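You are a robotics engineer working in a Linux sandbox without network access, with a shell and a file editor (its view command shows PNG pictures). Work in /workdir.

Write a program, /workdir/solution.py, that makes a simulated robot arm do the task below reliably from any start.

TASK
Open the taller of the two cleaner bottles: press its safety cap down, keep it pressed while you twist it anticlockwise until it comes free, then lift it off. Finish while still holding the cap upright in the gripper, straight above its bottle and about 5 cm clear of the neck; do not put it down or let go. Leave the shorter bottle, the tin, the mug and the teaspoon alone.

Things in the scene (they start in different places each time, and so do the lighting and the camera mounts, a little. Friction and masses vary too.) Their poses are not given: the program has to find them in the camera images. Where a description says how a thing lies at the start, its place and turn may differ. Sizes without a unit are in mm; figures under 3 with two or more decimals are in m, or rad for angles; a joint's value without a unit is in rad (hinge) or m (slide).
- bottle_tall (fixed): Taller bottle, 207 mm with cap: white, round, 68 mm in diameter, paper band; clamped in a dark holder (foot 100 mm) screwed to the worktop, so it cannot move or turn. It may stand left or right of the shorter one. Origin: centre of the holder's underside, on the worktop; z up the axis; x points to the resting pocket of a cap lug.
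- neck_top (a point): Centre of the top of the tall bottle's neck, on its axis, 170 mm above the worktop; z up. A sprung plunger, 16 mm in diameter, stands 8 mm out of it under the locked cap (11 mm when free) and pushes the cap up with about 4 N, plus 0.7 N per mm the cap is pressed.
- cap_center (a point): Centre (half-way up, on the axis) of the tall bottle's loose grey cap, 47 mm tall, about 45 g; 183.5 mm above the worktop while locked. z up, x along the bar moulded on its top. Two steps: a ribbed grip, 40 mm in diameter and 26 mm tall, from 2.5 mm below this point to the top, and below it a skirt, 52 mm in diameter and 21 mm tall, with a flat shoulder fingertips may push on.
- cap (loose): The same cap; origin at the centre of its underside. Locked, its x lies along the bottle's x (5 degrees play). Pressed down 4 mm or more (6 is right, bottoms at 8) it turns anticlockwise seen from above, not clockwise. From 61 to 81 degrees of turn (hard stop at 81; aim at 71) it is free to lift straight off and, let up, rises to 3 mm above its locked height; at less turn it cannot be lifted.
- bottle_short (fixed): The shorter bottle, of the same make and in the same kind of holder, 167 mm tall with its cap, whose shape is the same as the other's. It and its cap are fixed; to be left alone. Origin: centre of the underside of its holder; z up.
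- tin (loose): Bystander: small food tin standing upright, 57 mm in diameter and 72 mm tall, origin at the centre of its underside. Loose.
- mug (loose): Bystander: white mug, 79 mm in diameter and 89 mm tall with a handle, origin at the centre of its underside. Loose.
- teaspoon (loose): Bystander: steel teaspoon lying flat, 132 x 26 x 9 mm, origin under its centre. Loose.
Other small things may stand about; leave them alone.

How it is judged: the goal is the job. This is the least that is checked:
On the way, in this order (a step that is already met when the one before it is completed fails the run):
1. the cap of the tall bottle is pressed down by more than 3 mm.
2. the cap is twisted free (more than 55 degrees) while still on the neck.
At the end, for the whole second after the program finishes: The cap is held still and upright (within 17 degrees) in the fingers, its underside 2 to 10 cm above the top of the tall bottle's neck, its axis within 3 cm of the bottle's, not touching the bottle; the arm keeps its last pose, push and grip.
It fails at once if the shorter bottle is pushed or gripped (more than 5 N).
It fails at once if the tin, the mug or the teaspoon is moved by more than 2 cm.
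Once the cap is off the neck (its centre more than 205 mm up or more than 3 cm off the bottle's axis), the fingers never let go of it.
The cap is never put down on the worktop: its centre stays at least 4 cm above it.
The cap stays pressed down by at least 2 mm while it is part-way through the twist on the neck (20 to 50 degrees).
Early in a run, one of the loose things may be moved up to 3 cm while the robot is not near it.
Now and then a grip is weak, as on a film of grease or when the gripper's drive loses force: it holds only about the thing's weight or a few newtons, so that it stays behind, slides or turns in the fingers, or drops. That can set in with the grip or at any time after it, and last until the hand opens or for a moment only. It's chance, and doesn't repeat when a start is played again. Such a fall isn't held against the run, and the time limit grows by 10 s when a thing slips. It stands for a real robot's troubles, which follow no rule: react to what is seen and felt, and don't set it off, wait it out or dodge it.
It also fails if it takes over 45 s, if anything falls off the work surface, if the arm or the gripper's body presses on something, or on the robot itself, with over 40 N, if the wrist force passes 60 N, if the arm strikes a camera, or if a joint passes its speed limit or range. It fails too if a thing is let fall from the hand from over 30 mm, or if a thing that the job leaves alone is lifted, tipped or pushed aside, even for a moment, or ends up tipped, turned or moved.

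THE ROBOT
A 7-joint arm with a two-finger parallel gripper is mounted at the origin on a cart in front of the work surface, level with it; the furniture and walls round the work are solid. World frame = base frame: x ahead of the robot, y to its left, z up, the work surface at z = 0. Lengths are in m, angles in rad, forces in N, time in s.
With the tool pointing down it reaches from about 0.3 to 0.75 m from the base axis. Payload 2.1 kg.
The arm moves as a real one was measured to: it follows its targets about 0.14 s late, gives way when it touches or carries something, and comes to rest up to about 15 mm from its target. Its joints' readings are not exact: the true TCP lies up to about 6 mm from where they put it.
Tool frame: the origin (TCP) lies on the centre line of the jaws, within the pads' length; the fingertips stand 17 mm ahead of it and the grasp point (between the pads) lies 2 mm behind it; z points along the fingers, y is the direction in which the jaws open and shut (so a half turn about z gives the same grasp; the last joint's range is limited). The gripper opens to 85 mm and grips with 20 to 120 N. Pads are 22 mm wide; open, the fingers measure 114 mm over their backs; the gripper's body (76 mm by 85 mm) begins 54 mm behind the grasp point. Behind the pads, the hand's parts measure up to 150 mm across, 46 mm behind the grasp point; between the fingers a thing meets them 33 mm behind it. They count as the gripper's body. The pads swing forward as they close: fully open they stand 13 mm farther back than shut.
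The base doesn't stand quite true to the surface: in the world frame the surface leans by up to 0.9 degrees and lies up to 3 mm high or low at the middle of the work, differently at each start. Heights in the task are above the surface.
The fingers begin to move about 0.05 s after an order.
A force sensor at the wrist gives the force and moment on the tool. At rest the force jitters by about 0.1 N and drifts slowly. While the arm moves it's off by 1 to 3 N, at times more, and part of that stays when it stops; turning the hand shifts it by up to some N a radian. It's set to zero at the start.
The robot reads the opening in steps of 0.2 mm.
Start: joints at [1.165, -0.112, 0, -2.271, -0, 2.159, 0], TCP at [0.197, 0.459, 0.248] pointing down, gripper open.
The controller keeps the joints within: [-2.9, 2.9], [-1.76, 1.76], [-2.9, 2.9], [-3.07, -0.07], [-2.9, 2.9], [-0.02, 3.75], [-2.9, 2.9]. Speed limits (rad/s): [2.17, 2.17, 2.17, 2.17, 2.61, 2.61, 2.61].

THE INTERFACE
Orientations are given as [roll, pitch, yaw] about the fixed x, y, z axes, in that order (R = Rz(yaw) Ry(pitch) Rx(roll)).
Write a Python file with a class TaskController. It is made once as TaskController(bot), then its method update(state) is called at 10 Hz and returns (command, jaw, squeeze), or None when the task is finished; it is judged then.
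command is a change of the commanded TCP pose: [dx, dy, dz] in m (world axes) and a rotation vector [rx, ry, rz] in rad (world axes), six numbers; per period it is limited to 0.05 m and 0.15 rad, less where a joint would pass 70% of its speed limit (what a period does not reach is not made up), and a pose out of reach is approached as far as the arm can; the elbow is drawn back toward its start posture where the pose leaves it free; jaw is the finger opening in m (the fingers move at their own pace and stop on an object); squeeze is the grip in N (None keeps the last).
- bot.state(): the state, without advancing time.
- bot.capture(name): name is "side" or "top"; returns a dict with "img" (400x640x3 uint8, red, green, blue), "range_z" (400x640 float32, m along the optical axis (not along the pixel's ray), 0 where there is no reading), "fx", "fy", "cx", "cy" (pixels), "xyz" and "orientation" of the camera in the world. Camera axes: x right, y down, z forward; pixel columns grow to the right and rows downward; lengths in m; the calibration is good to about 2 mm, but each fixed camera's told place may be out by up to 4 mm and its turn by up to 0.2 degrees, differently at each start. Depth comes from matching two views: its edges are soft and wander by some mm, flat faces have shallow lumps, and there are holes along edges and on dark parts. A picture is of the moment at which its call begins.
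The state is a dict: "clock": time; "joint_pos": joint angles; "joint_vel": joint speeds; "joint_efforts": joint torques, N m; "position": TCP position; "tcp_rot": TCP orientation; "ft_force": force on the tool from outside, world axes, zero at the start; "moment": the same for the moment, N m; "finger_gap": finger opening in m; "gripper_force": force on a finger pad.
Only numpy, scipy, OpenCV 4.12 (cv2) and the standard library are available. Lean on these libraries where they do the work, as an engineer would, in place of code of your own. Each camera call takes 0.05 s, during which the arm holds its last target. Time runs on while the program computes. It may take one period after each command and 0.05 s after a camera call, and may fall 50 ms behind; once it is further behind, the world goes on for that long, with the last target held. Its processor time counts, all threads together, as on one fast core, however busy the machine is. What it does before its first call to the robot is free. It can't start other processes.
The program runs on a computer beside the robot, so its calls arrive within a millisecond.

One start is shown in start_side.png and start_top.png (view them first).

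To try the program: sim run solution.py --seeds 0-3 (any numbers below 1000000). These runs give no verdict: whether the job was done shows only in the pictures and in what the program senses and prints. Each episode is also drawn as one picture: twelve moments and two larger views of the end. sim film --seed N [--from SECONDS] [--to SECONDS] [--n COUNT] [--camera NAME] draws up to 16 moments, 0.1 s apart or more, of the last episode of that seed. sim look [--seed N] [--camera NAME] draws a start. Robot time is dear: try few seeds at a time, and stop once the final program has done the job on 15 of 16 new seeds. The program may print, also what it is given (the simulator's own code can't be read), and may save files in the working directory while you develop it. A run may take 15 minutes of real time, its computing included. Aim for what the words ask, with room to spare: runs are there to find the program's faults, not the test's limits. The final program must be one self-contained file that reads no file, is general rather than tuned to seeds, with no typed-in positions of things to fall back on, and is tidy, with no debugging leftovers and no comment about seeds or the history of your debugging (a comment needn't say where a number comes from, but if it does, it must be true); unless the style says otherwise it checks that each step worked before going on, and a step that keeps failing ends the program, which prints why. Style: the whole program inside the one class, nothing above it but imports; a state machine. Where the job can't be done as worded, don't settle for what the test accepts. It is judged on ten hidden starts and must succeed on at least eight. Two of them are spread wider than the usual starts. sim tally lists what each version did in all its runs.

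View /workdir/start_side.png

View /workdir/start_top.png

```bash
cd /workdir; ls -la; sim --help; sim run --help; sim look --help; sim film --help; python3 -V; nproc
```

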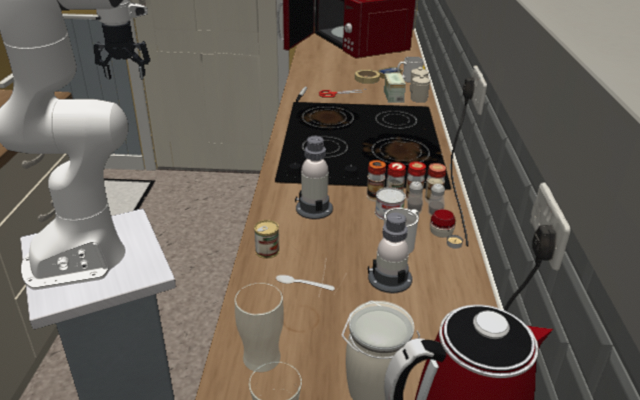

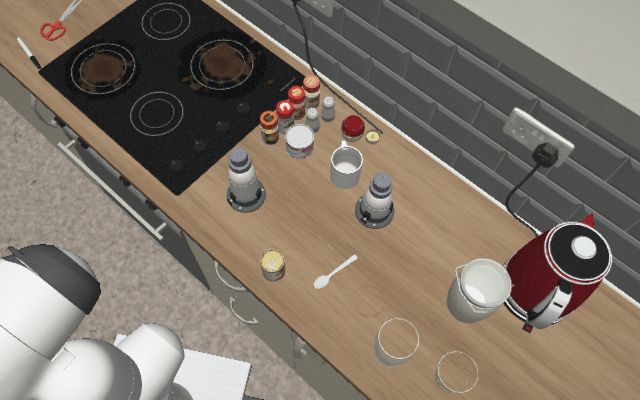

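```text
total 776
drwxr-xr-x  3 agent agent   4096 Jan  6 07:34 .
drwxr-xr-x 23 root  root    4096 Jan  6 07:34 ..
drwxr-xr-x  2 agent agent   4096 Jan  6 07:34 pics
-rw-r--r--  1 agent agent 342635 Jan  1  1970 start_side.png
-rw-r--r--  1 agent agent 434369 Jan  1  1970 start_top.png
usage: sim [-h] {run,look,film,tally} ...

positional arguments:
  {run,look,film,tally}

options:
  -h, --help            show this help message and exit
usage: sim run [-h] [--seeds SEEDS] [--film] program

positional arguments:
  program

options:
  -h, --help     show this help message and exit
  --seeds SEEDS
  --film
usage: sim look [-h] [--seed SEED] [--camera CAMERA]

options:
  -h, --help       show this help message and exit
  --seed SEED
  --camera CAMERA
usage: sim film [-h] [--seed SEED] [--from START] [--to STOP] [--n N]
                [--camera CAMERA]

options:
  -h, --help       show this help message and exit
  --seed SEED
  --from START
  --to STOP
  --n N
  --camera CAMERA
Python 3.13.15
4
```

```bash
cd /workdir; mkdir -p data; cat > probe.py <<'E'
import numpy as np, pickle, os, time
class TaskController:
    def __init__(s,bot):
        s.bot=bot
    def update(s,st):
        d={'st':st,'c':[{n:s.bot.capture(n) for n in('side','top')} for _ in range(3)]}
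        k=len(os.listdir('/workdir/data'))
        pickle.dump(d,open(f'/workdir/data/c{k}.pkl','wb'))
        print(k,st)
        for n,c in d['c'][0].items(): print(n,{k:v for k,v in c.items() if k not in('img','range_z')})
        return None
E
time sim run probe.py --seeds 0-5; ls data pics; sim tally
```

```text
seed 0: ran (1.6 s)
  peaks (forces smoothed over 0.04 s; joint_speed as a share of its limit): {'wrist_N': 0.03, 'joint_speed': 0.0}
  printed:
    2 {'clock': 0.0, 'joint_pos': array([ 1.16499151e+00, -1.11720041e-01,  1.62721967e-05, -2.27152098e+00,
            1.80115670e-08,  2.15908005e+00,  1.61717500e-05]), 'joint_vel': array([-2.16450044e-03, -3.54673241e-04, -1.85790331e-03, -7.62913541e-05,
            9.36295624e-04,  2.98063056e-03,  1.61427626e-04]), 'joint_efforts': array([ -0.09756798, -26.43870422,  -0.21305143,  22.54381777,
             0.57479678,   2.49649755,  -0.06653491]), 'position': array([0.19724986, 0.45911161, 0.24803771]), 'tcp_rot': array([3.14159084e+00, 7.20887398e-04, 1.16499150e+00]), 'ft_force': array([0., 0., 0.]), 'moment': array([-0.00173005, -0.00111906, -0.00260228]), 'gripper_force': 0.0, 'finger_gap': 0.08548499999999999}
    side {'fx': 574.8414735974029, 'fy': 574.8414735974029, 'cx': 318.08825924503867, 'cy': 194.2006771092573, 'xyz': array([-0.03254091, -1.20498212,  0.82625822]), 'orientation': array([-2.12906374,  0.02325722, -0.49338761])}
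    top {'fx': 581.3637279303288, 'fy': 581.3637279303288, 'cx': 306.6065940110802, 'cy': 205.37615845578205, 'xyz': array([-0.04366477, -0.32329206,  1.32169157]), 'orientation': array([-2.70476225,  0.00568036, -1.34459034])}
seed 1: ran (1.6 s)
  peaks (forces smoothed over 0.04 s; joint_speed as a share of its limit): {'wrist_N': 0.03, 'joint_speed': 0.0}
  printed:
    3 {'clock': 0.0, 'joint_pos': array([ 1.16500205e+00, -1.11717609e-01,  1.95337647e-06, -2.27153733e+00,
            2.66788038e-06,  2.15910235e+00, -4.26715349e-06]), 'joint_vel': array([-0.00183627,  0.00028921,  0.00227704,  0.00236696,  0.00154477,
            0.00146082,  0.0007974 ]), 'joint_efforts': array([ -0.30916114, -26.09592499,  -0.43982951,  22.66233607,
             0.58244526,   2.52579296,  -0.06562172]), 'position': array([0.19725062, 0.45911019, 0.24803105]), 'tcp_rot': array([-3.14159065e+00,  7.17376179e-04,  1.16500677e+00]), 'ft_force': array([0., 0., 0.]), 'moment': array([ 0.00256795, -0.00587536,  0.00173828]), 'gripper_force': 0.0, 'finger_gap': 0.08548499999999999}
    side {'fx': 574.8414735974029, 'fy': 574.8414735974029, 'cx': 318.08825924503867, 'cy': 194.2006771092573, 'xyz': array([-0.00456335, -1.19214454,  0.86155913]), 'orientation': array([-2.17582417,  0.01925034, -0.47872672])}
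    top {'fx': 581.3637279303288, 'fy': 581.3637279303288, 'cx': 306.6065940110802, 'cy': 205.37615845578205, 'xyz': array([-0.02536165, -0.32261549,  1.32333827]), 'orientation': array([-2.74301388,  0.01169163, -1.37398498])}
seed 2: ran (1.6 s)
  peaks (forces smoothed over 0.04 s; joint_speed as a share of its limit): {'wrist_N': 0.02, 'joint_speed': 0.0}
  printed:
    1 {'clock': 0.0, 'joint_pos': array([ 1.16501549e+00, -1.11709098e-01,  8.61190376e-06, -2.27152127e+00,
           -8.59924318e-06,  2.15911763e+00,  2.55656458e-06]), 'joint_vel': array([ 0.00127029,  0.00194856,  0.00147855, -0.00063935,  0.00126253,
            0.00055303,  0.00013567]), 'joint_efforts': array([ -0.04574964, -26.51514225,  -0.16182369,  22.51711717,
             0.57532802,   2.49041418,  -0.07191844]), 'position': array([0.19724712, 0.45912242, 0.24803541]), 'tcp_rot': array([3.14158454e+00, 6.94545110e-04, 1.16502627e+00]), 'ft_force': array([0., 0., 0.]), 'moment': array([ 0.00064673,  0.00337403, -0.00183762]), 'gripper_force': 0.0, 'finger_gap': 0.08548499999999999}
    side {'fx': 574.8414735974029, 'fy': 574.8414735974029, 'cx': 318.08825924503867, 'cy': 194.2006771092573, 'xyz': array([-0.01292937, -1.20790994,  0.83714898]), 'orientation': array([-2.12003238,  0.01904641, -0.47621431])}
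    top {'fx': 581.3637279303288, 'fy': 581.3637279303288, 'cx': 306.6065940110802, 'cy': 205.37615845578205, 'xyz': array([-0.06078117, -0.34423252,  1.34014932]), 'orientation': array([-2.71094376,  0.02263795, -1.36708419])}
seed 3: ran (1.6 s)
  peaks (forces smoothed over 0.04 s; joint_speed as a share of its limit): {'wrist_N': 0.03, 'joint_speed': 0.0}
  printed:
    0 {'clock': 0.0, 'joint_pos': array([ 1.16500559e+00, -1.11711107e-01, -2.80896495e-05, -2.27152263e+00,
            1.67162626e-05,  2.15910452e+00,  5.88049527e-06]), 'joint_vel': array([ 0.00021095,  0.00032202, -0.00053019, -0.0015678 , -0.0002558 ,
           -0.00081159,  0.00016711]), 'joint_efforts': array([  0.32209524, -26.49452566,   0.23910594,  22.51733722,
             0.57844545,   2.4948678 ,  -0.06725045]), 'position': array([0.19726261, 0.45911159, 0.24803465]), 'tcp_rot': array([-3.14157563e+00,  7.07004882e-04,  1.16496252e+00]), 'ft_force': array([0., 0., 0.]), 'moment': array([-0.00170908, -0.00237594, -0.00363322]), 'gripper_force': 0.0, 'finger_gap': 0.08548499999999999}
    side {'fx': 574.8414735974029, 'fy': 574.8414735974029, 'cx': 318.08825924503867, 'cy': 194.2006771092573, 'xyz': array([-0.04557645, -1.20610432,  0.83129049]), 'orientation': array([-2.13317601, -0.03633017, -0.46552189])}
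    top {'fx': 581.3637279303288, 'fy': 581.3637279303288, 'cx': 306.6065940110802, 'cy': 205.37615845578205, 'xyz': array([-0.06161146, -0.33657692,  1.3279564 ]), 'orientation': array([-2.70758333,  0.00406572, -1.33261433])}
seed 4: ran (1.6 s)
  peaks (forces smoothed over 0.04 s; joint_speed as a share of its limit): {'wrist_N': 0.02, 'joint_speed': 0.0}
  printed:
    5 {'clock': 0.0, 'joint_pos': array([ 1.16500421e+00, -1.11717273e-01,  5.74847419e-06, -2.27152107e+00,
            5.02551408e-06,  2.15909658e+00, -1.66936146e-05]), 'joint_vel': array([-6.32678093e-04, -5.94988690e-04, -9.67285579e-04,  7.60535007e-04,
            9.12672864e-04, -8.62657923e-05,  1.31094401e-05]), 'joint_efforts': array([ -0.20162185, -26.0994732 ,  -0.32959696,  22.66021401,
             0.57823055,   2.53121263,  -0.07215114]), 'position': array([0.19724956, 0.45911618, 0.24803774]), 'tcp_rot': array([-3.14158910e+00,  7.07215307e-04,  1.16502383e+00]), 'ft_force': array([0., 0., 0.]), 'moment': array([ 0.0067484 , -0.00484699,  0.00724701]), 'gripper_force': 0.0, 'finger_gap': 0.08548499999999999}
    side {'fx': 574.8414735974029, 'fy': 574.8414735974029, 'cx': 318.08825924503867, 'cy': 194.2006771092573, 'xyz': array([-0.01757404, -1.1886005 ,  0.86583797]), 'orientation': array([-2.15446342, -0.01275104, -0.4807888 ])}
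    top {'fx': 581.3637279303288, 'fy': 581.3637279303288, 'cx': 306.6065940110802, 'cy': 205.37615845578205, 'xyz': array([-0.02867032, -0.32072393,  1.32219197]), 'orientation': array([-2.7149282 ,  0.01204592, -1.3952944 ])}
seed 5: ran (1.6 s)
  peaks (forces smoothed over 0.04 s; joint_speed as a share of its limit): {'wrist_N': 0.04, 'joint_speed': 0.0}
  printed:
    4 {'clock': 0.0, 'joint_pos': array([ 1.16500646e+00, -1.11719328e-01,  3.00802700e-06, -2.27153790e+00,
            6.78581729e-06,  2.15909028e+00, -1.99358847e-05]), 'joint_vel': array([-0.00104909, -0.00136257,  0.00048017,  0.00016817,  0.00083536,
           -0.00264547, -0.00115518]), 'joint_efforts': array([ -0.13763278, -26.54757028,  -0.26152536,  22.5004496 ,
             0.57092284,   2.48673153,  -0.06458501]), 'position': array([0.19724618, 0.45910854, 0.24803059]), 'tcp_rot': array([-3.14158733e+00,  7.28293937e-04,  1.16502562e+00]), 'ft_force': array([0., 0., 0.]), 'moment': array([-0.00057032,  0.00152656,  0.00244709]), 'gripper_force': 0.0, 'finger_gap': 0.08548499999999999}
    side {'fx': 574.8414735974029, 'fy': 574.8414735974029, 'cx': 318.08825924503867, 'cy': 194.2006771092573, 'xyz': array([-0.00193938, -1.21273771,  0.82483131]), 'orientation': array([-2.12599956,  0.02456458, -0.45458833])}
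    top {'fx': 581.3637279303288, 'fy': 581.3637279303288, 'cx': 306.6065940110802, 'cy': 205.37615845578205, 'xyz': array([-0.06714692, -0.34160524,  1.34278247]), 'orientation': array([-2.69888358,  0.01970146, -1.37528667])}
6 run
data:
c0.pkl
c1.pkl
c2.pkl
c3.pkl
c4.pkl
c5.pkl

pics:
version 1, probe.py: 6 runs, on seeds 0-5; peak wrist force 0 N, highest fall 0 mm, largest shift of a thing to be left alone 0 mm
The program as it stands hasn't run.

real	0m13.890s
user	0m0.025s
sys	0m0.004s
```

```bash
cd /workdir; cat > viz.py <<'E'
import numpy as np,pickle,cv2
from scipy.spatial.transform import Rotation as Ro
def cloud(c):
    z=c['range_z'];v,u=np.indices(z.shape)
    P=np.stack([(u-c['cx'])/c['fx']*z,(v-c['cy'])/c['fy']*z,z],-1)
    return P@Ro.from_euler('xyz',c['orientation']).as_matrix().T+c['xyz']
if __name__=='__main__':
  rows=[]
  for k in range(6):
    d=pickle.load(open(f'data/c{k}.pkl','rb'))
    r=[]
    for n in('side','top'):
        c=d['c'][0][n];r.append(c['img'][...,::-1])
    c=d['c'][0]['top'];P=cloud(c)
    h=cv2.applyColorMap(np.clip((P[...,2]+.02)/.27*255,0,255).astype(np.uint8),cv2.COLORMAP_TURBO);h[c['range_z']==0]=0
    r.append(h)
    rows.append(np.hstack(r))
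  cv2.imwrite('a.png',np.vstack(rows[:3]));cv2.imwrite('b.png',np.vstack(rows[3:]))
E
python3 viz.py; python3 -c "import matplotlib; print(matplotlib.__version__)"
```

View /workdir/a.png

View /workdir/b.png

```text
Traceback (most recent call last):
  File "<string>", line 1, in <module>
    import matplotlib; print(matplotlib.__version__)
    ^^^^^^^^^^^^^^^^^
ModuleNotFoundError: No module named 'matplotlib'
```

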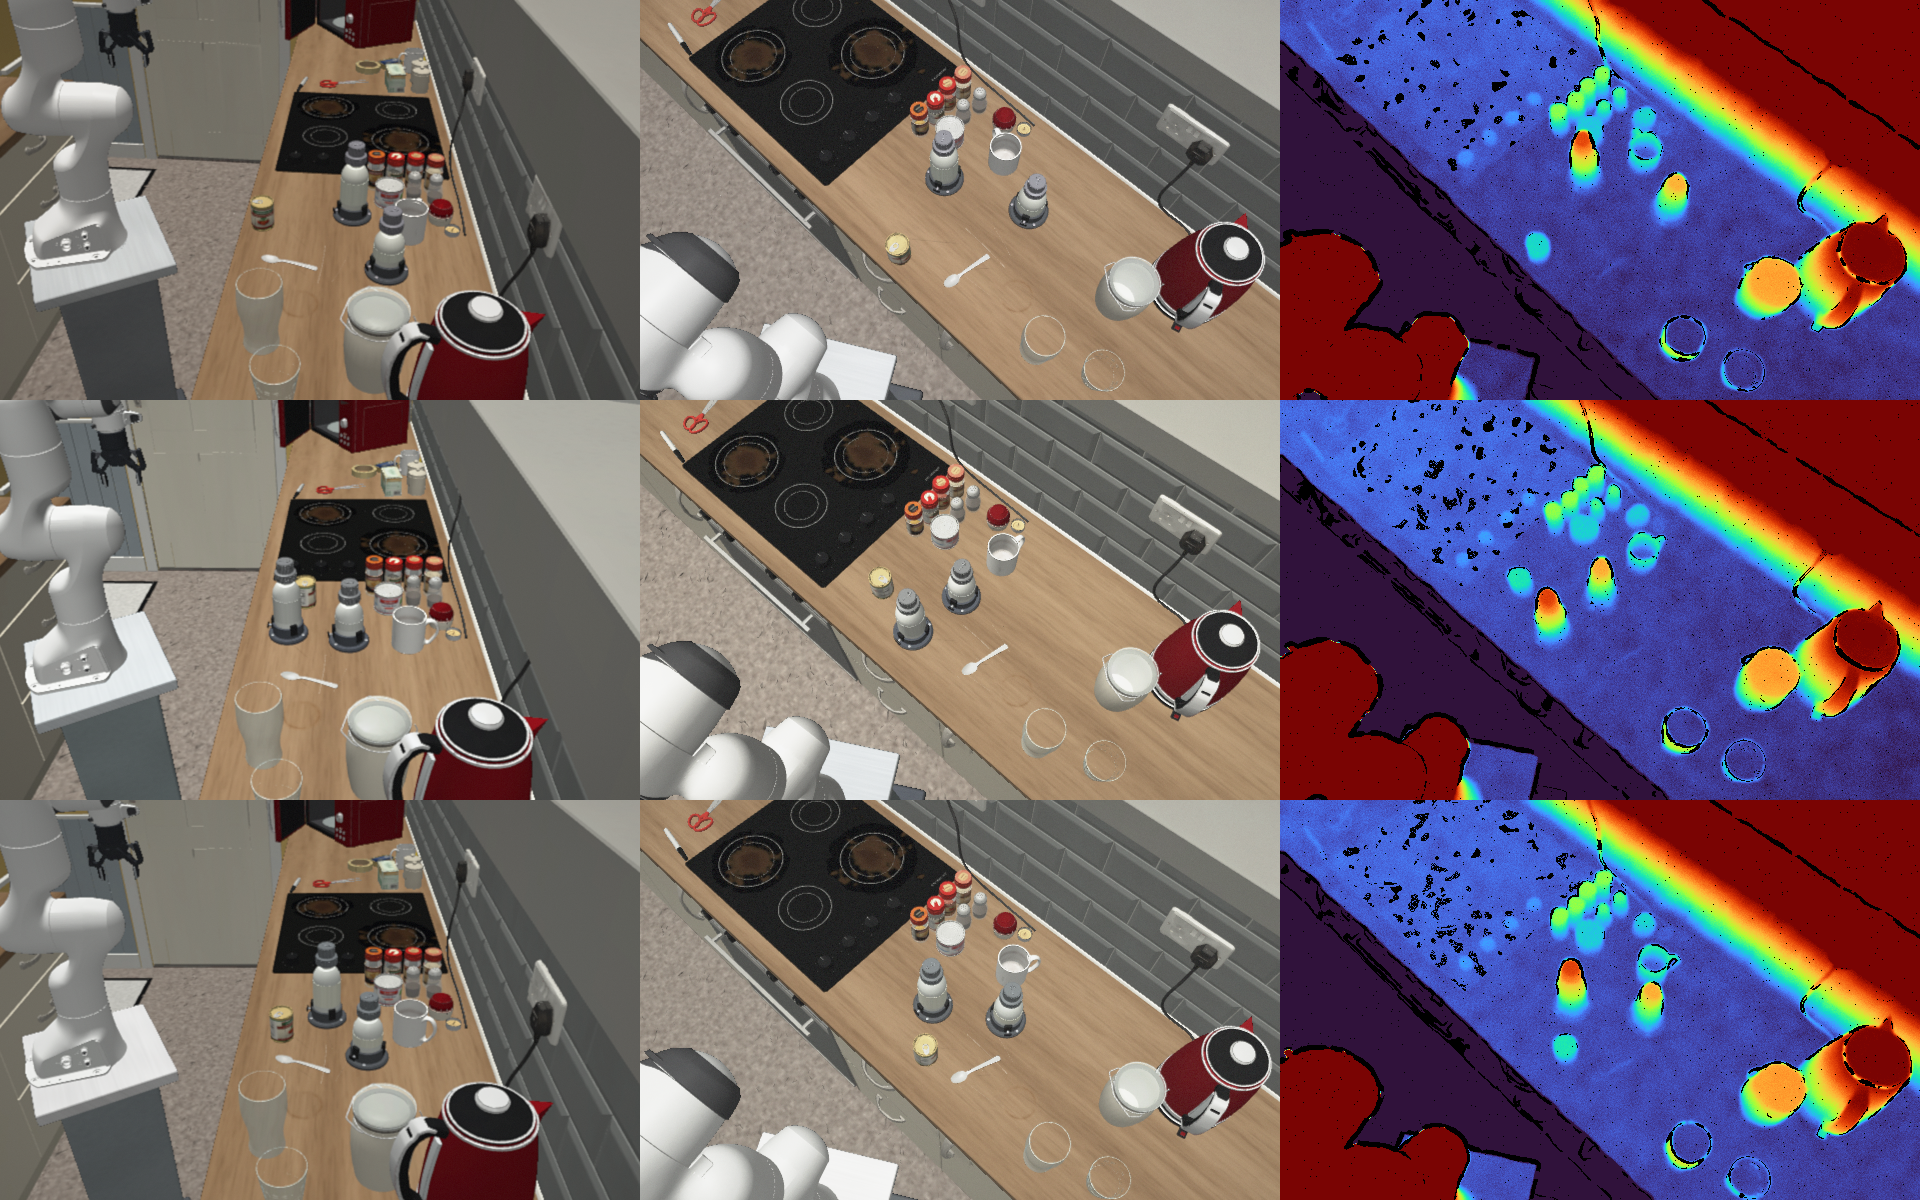

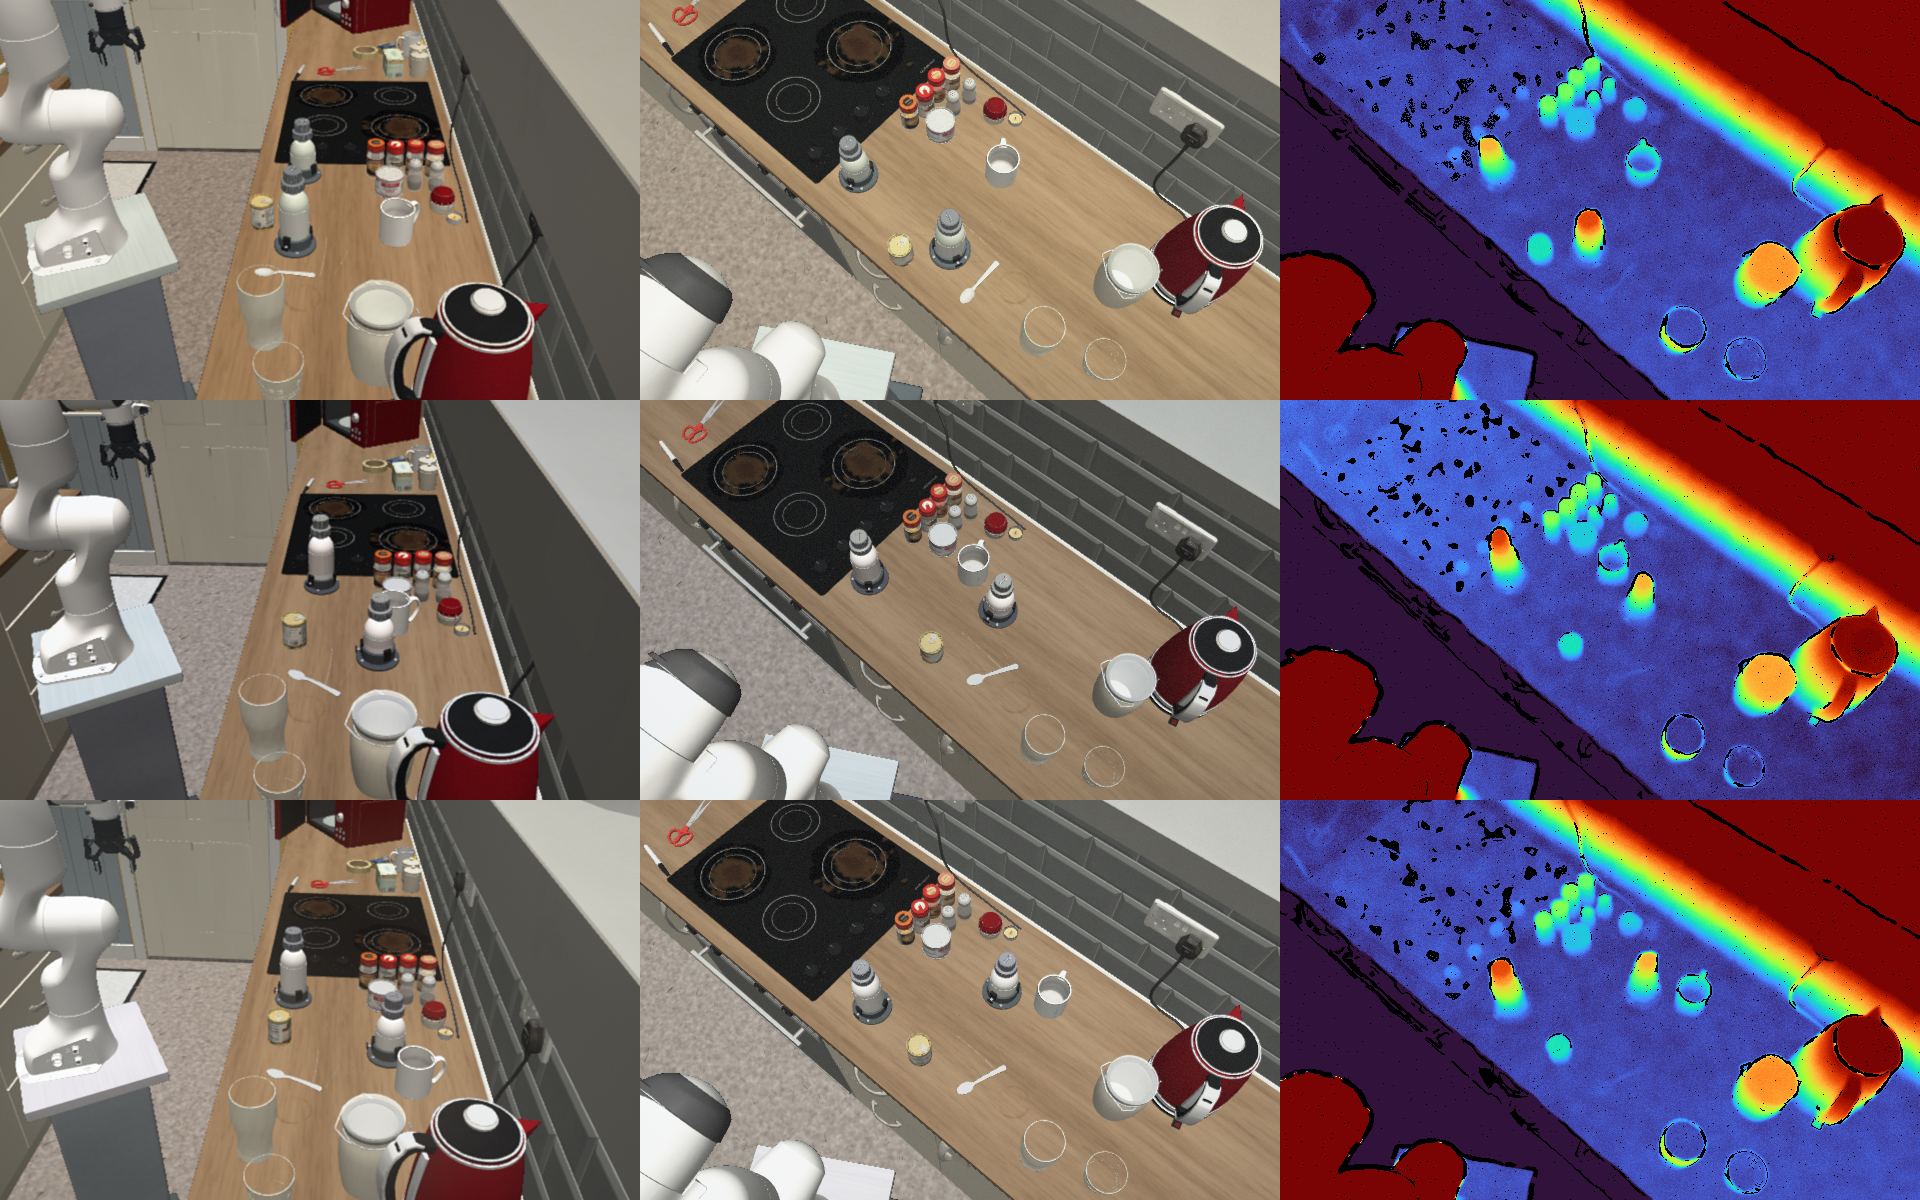

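```bash
cd /workdir; cat > v2.py <<'E'
from viz import *
from scipy import ndimage as ni
rows=[];crops=[]
for k in range(6):
    d=pickle.load(open(f'data/c{k}.pkl','rb'))
    c=d['c'][0]['top'];P=cloud(c);ok=c['range_z']>0
    T=P[ok&(abs(P[...,2])<.02)&(P[...,0]>.36)&(P[...,0]<.75)&(abs(P[...,1])<.3)]
    for i in range(4):
        A=np.c_[T[:,:2],np.ones(len(T))];w=np.linalg.lstsq(A,T[:,2],rcond=None)[0];r=T[:,2]-A@w;T=T[abs(r)<2.5*r.std()]
    m=ok&(P[...,2]>.195)&(P[...,2]<.23)&(P[...,0]>.3)&(P[...,0]<.75)&(abs(P[...,1])<.3)
    xy=np.median(P[m],0);print(k,xy,m.sum(),w,r.std(), w@[xy[0],xy[1],1])
    row=[];cr=[]
    for n in('top','side'):
        c=d['c'][0][n];P=cloud(c)[c['range_z']>0];Q=P[np.hypot(*(P[:,:2]-xy[:2]).T)<.07]-[xy[0],xy[1],0]
        v=xy[:2]-c['xyz'][:2];v/=np.linalg.norm(v)
        im=np.full((720,480,3),255,np.uint8)
        a=Q[:,:2]@v;b=Q[:,:2]@[-v[1],v[0]]
        for aa,bb,z in zip(a,b,Q[:,2]):
            if abs(bb)<.01: cv2.circle(im,(int(150+aa*3000),int(700-z*3000)),1,(0,0,255),-1)
            cv2.circle(im,(int(360+bb*3000),int(700-z*3000)),1,(255,0,0),-1)
        for z in (0,.05,.1,.16,.181,.207): cv2.line(im,(0,int(700-z*3000)),(480,int(700-z*3000)),(0,160,0))
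        cv2.line(im,(150,0),(150,720),(0,0,0));cv2.line(im,(360,0),(360,720),(0,0,0))
        row.append(im)
        q=Ro.from_euler('xyz',c['orientation']).inv().apply([xy[0],xy[1],.12]-c['xyz']);u=int(q[0]/q[2]*c['fx']+c['cx']);vv=int(q[1]/q[2]*c['fy']+c['cy'])
        cr.append(cv2.resize(c['img'][vv-50:vv+50,u-30:u+30,::-1],None,fx=5,fy=5,interpolation=cv2.INTER_CUBIC))
    rows.append(np.hstack(row));crops.append(np.vstack(cr))
    z=[x['top']['range_z'] for x in d['c']];m=(z[0]>0)&(z[1]>0);print('  temporal',np.median(abs(z[0]-z[1])[m]))
cv2.imwrite('a.png',np.vstack([np.hstack(rows[:2]),np.hstack(rows[2:4])]));cv2.imwrite('b.png',np.hstack(crops))
E
python3 v2.py
```

View /workdir/a.png

View /workdir/b.png

```text
0 [ 0.60056602 -0.1608722   0.20288823] 148 [ 0.01939623  0.00823499 -0.01198689] 0.003679558584998205 -0.0016629565446534302
  temporal 0.0031856298
1 [ 0.44475419 -0.12675307  0.20631366] 218 [ 0.01402947  0.01840942 -0.00400283] 0.0037820193534906627 -9.661017052442142e-05
  temporal 0.0031834245
2 [ 0.5413087  -0.14581954  0.20589435] 202 [0.00634726 0.01627562 0.00115215] 0.003707661598624657 0.0022146684783257917
  temporal 0.0031409264
3 [ 0.4039528  -0.22701603  0.20378181] 250 [-0.00605108  0.0103531   0.00262509] 0.0035519758067328556 -0.002169583071237176
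  temporal 0.0031656027
4 [0.58633427 0.01627817 0.20873958] 204 [ 0.01156908  0.01856193 -0.00363179] 0.0037479859939416127 0.0034537183151661524
  temporal 0.0032080412
5 [ 0.52572779 -0.01764515  0.20293566] 225 [-0.00212082  0.00669863  0.00135847] 0.0036568458510262878 0.00012529406206625271
  temporal 0.003147155
```

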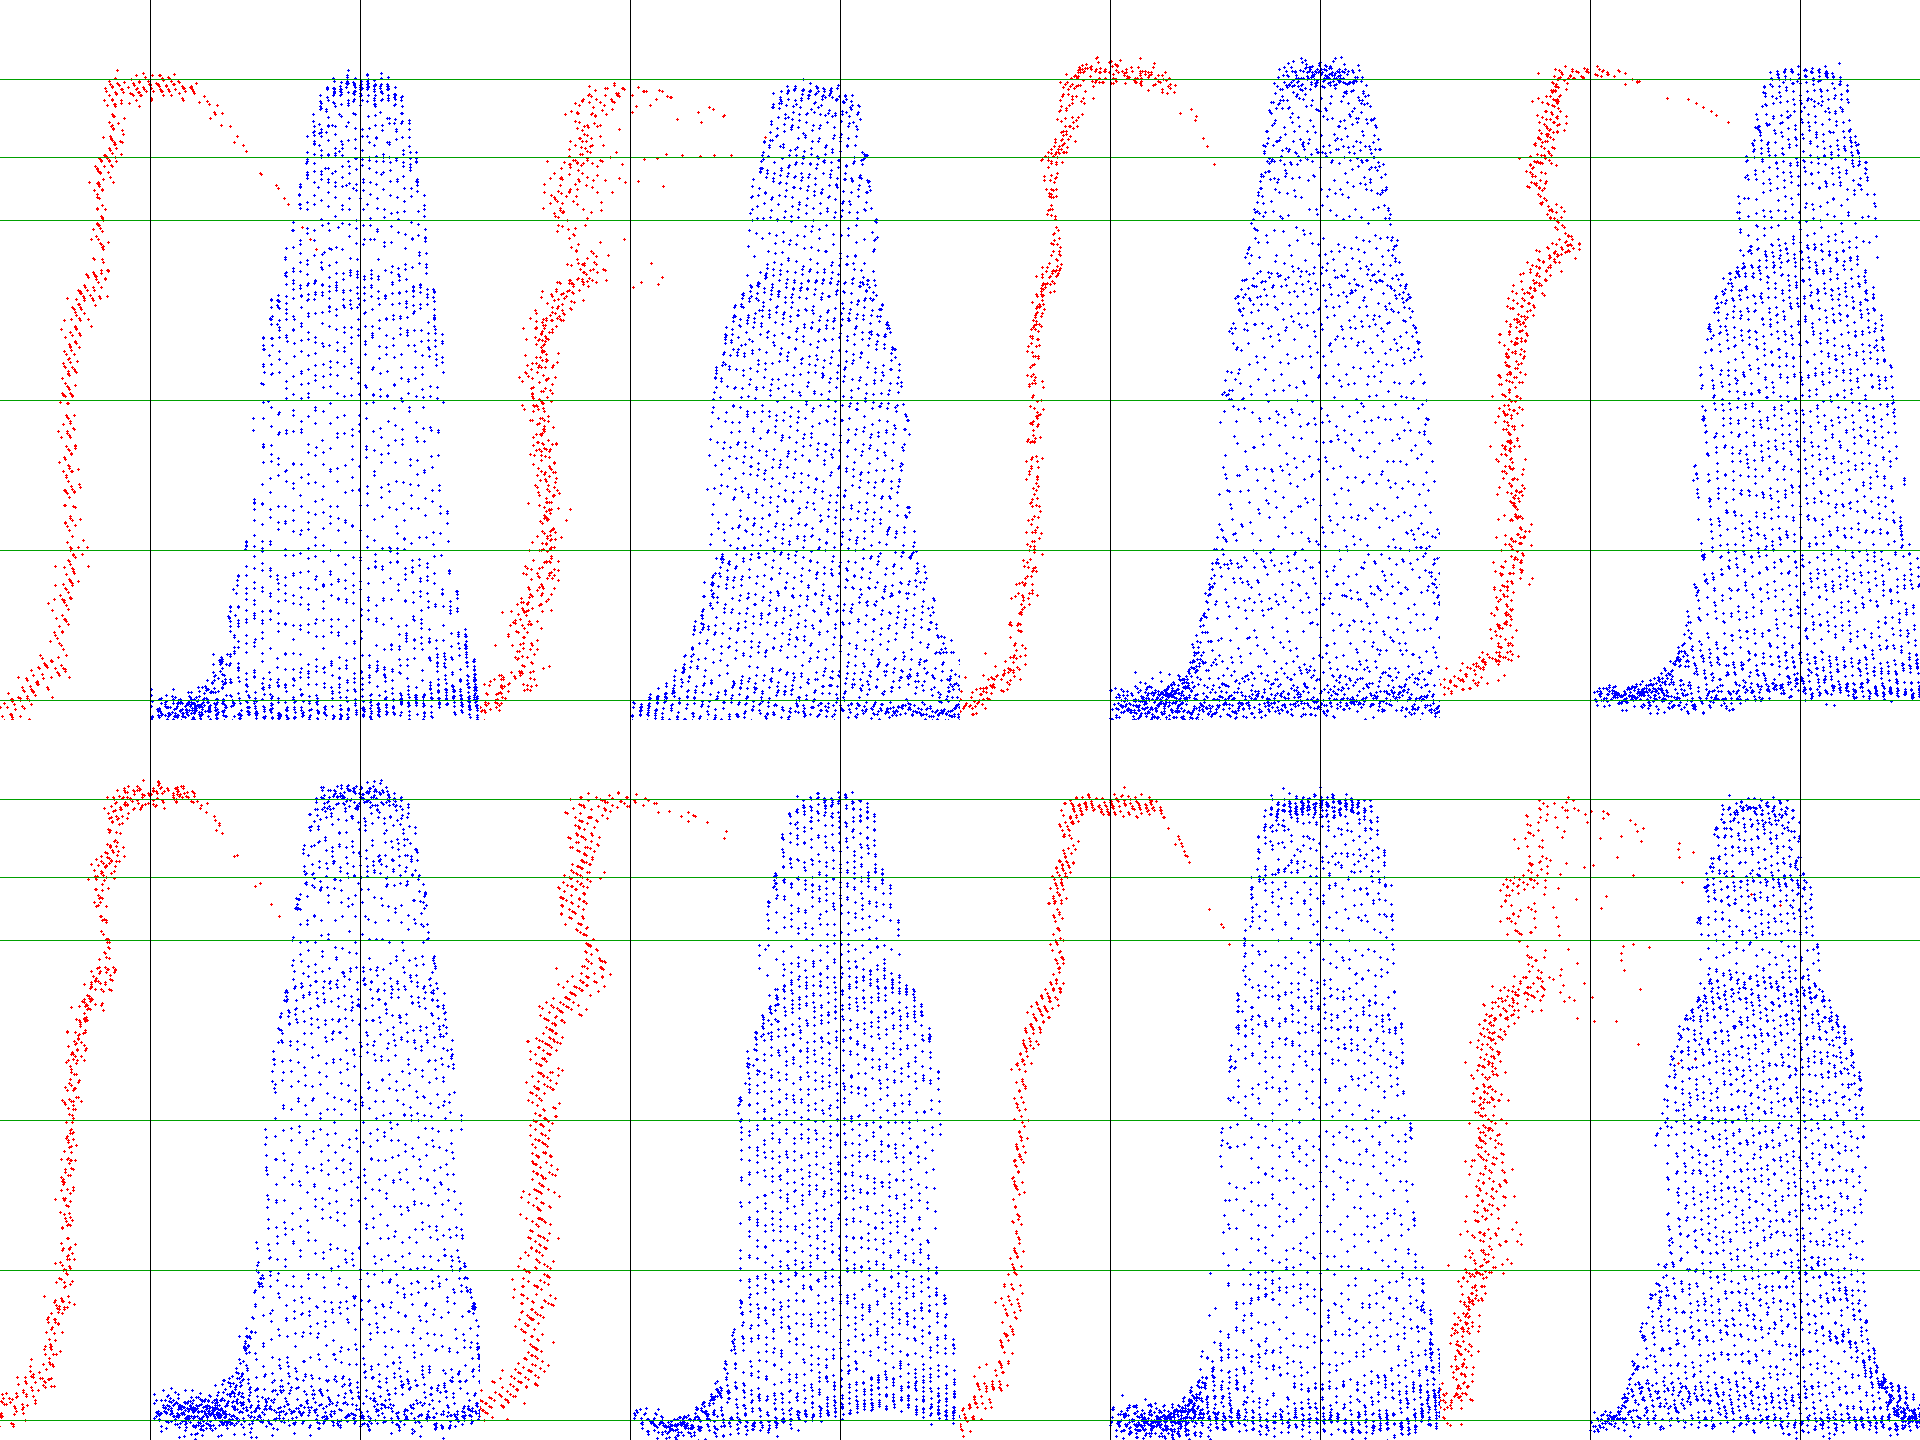

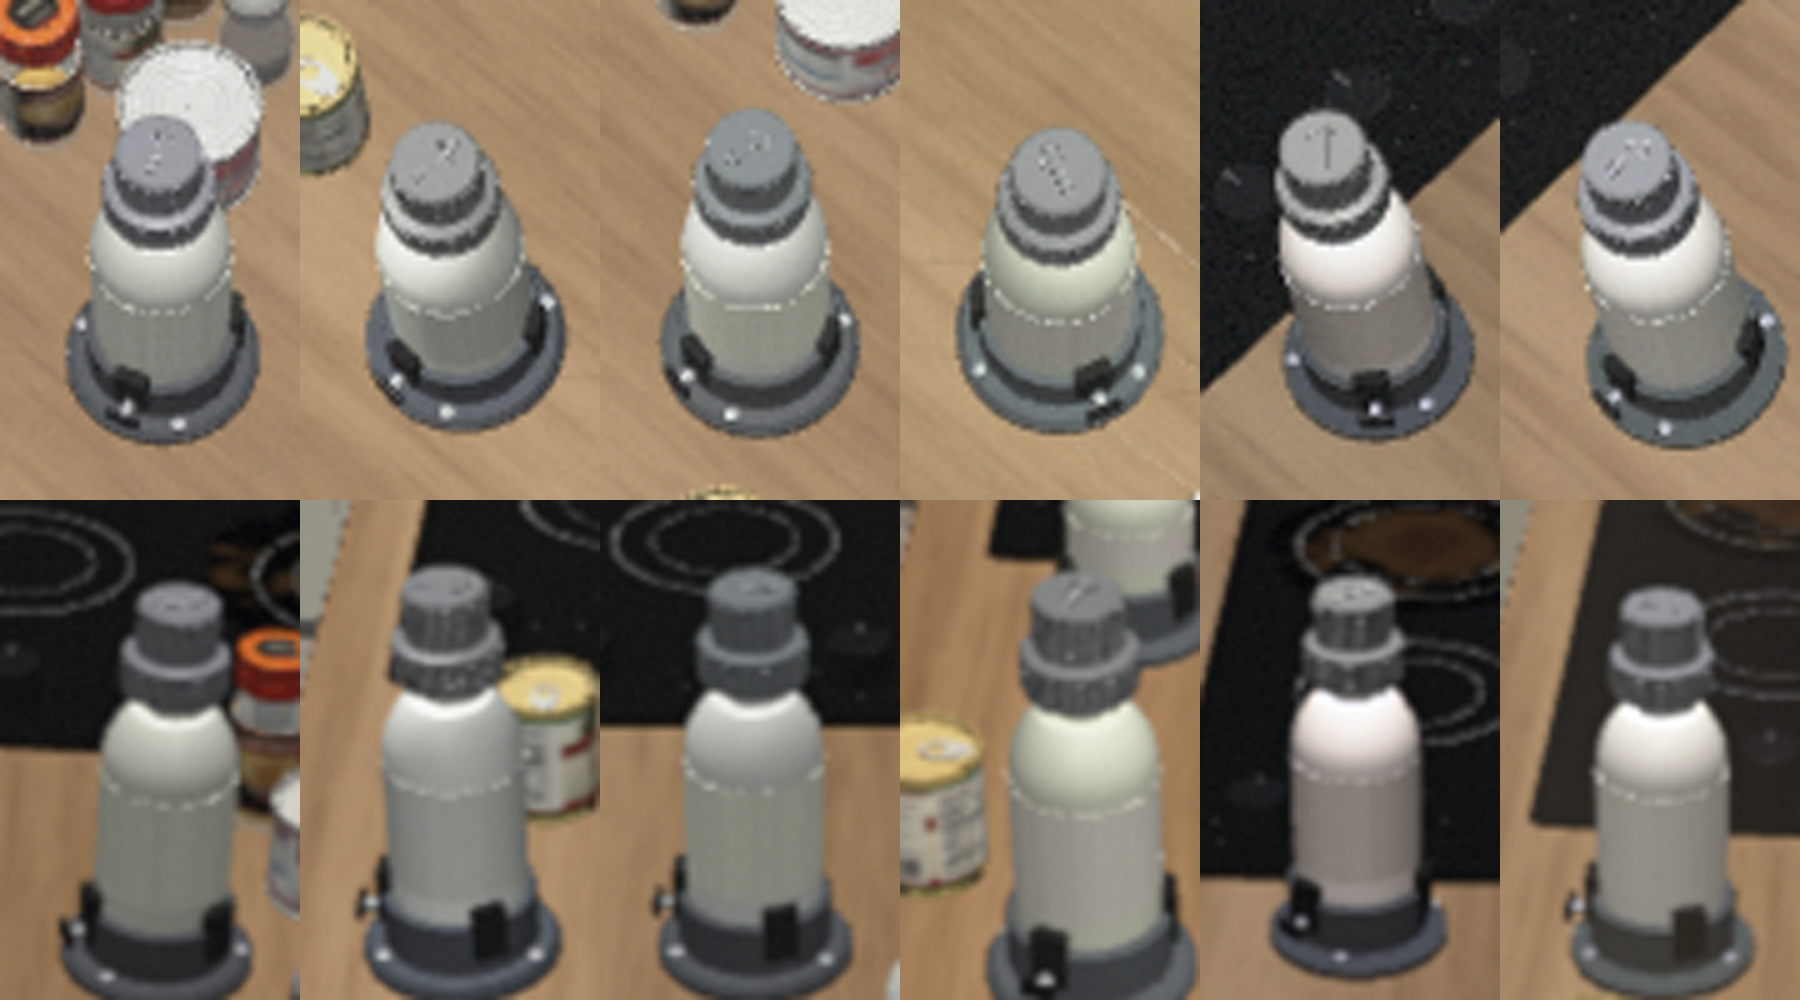

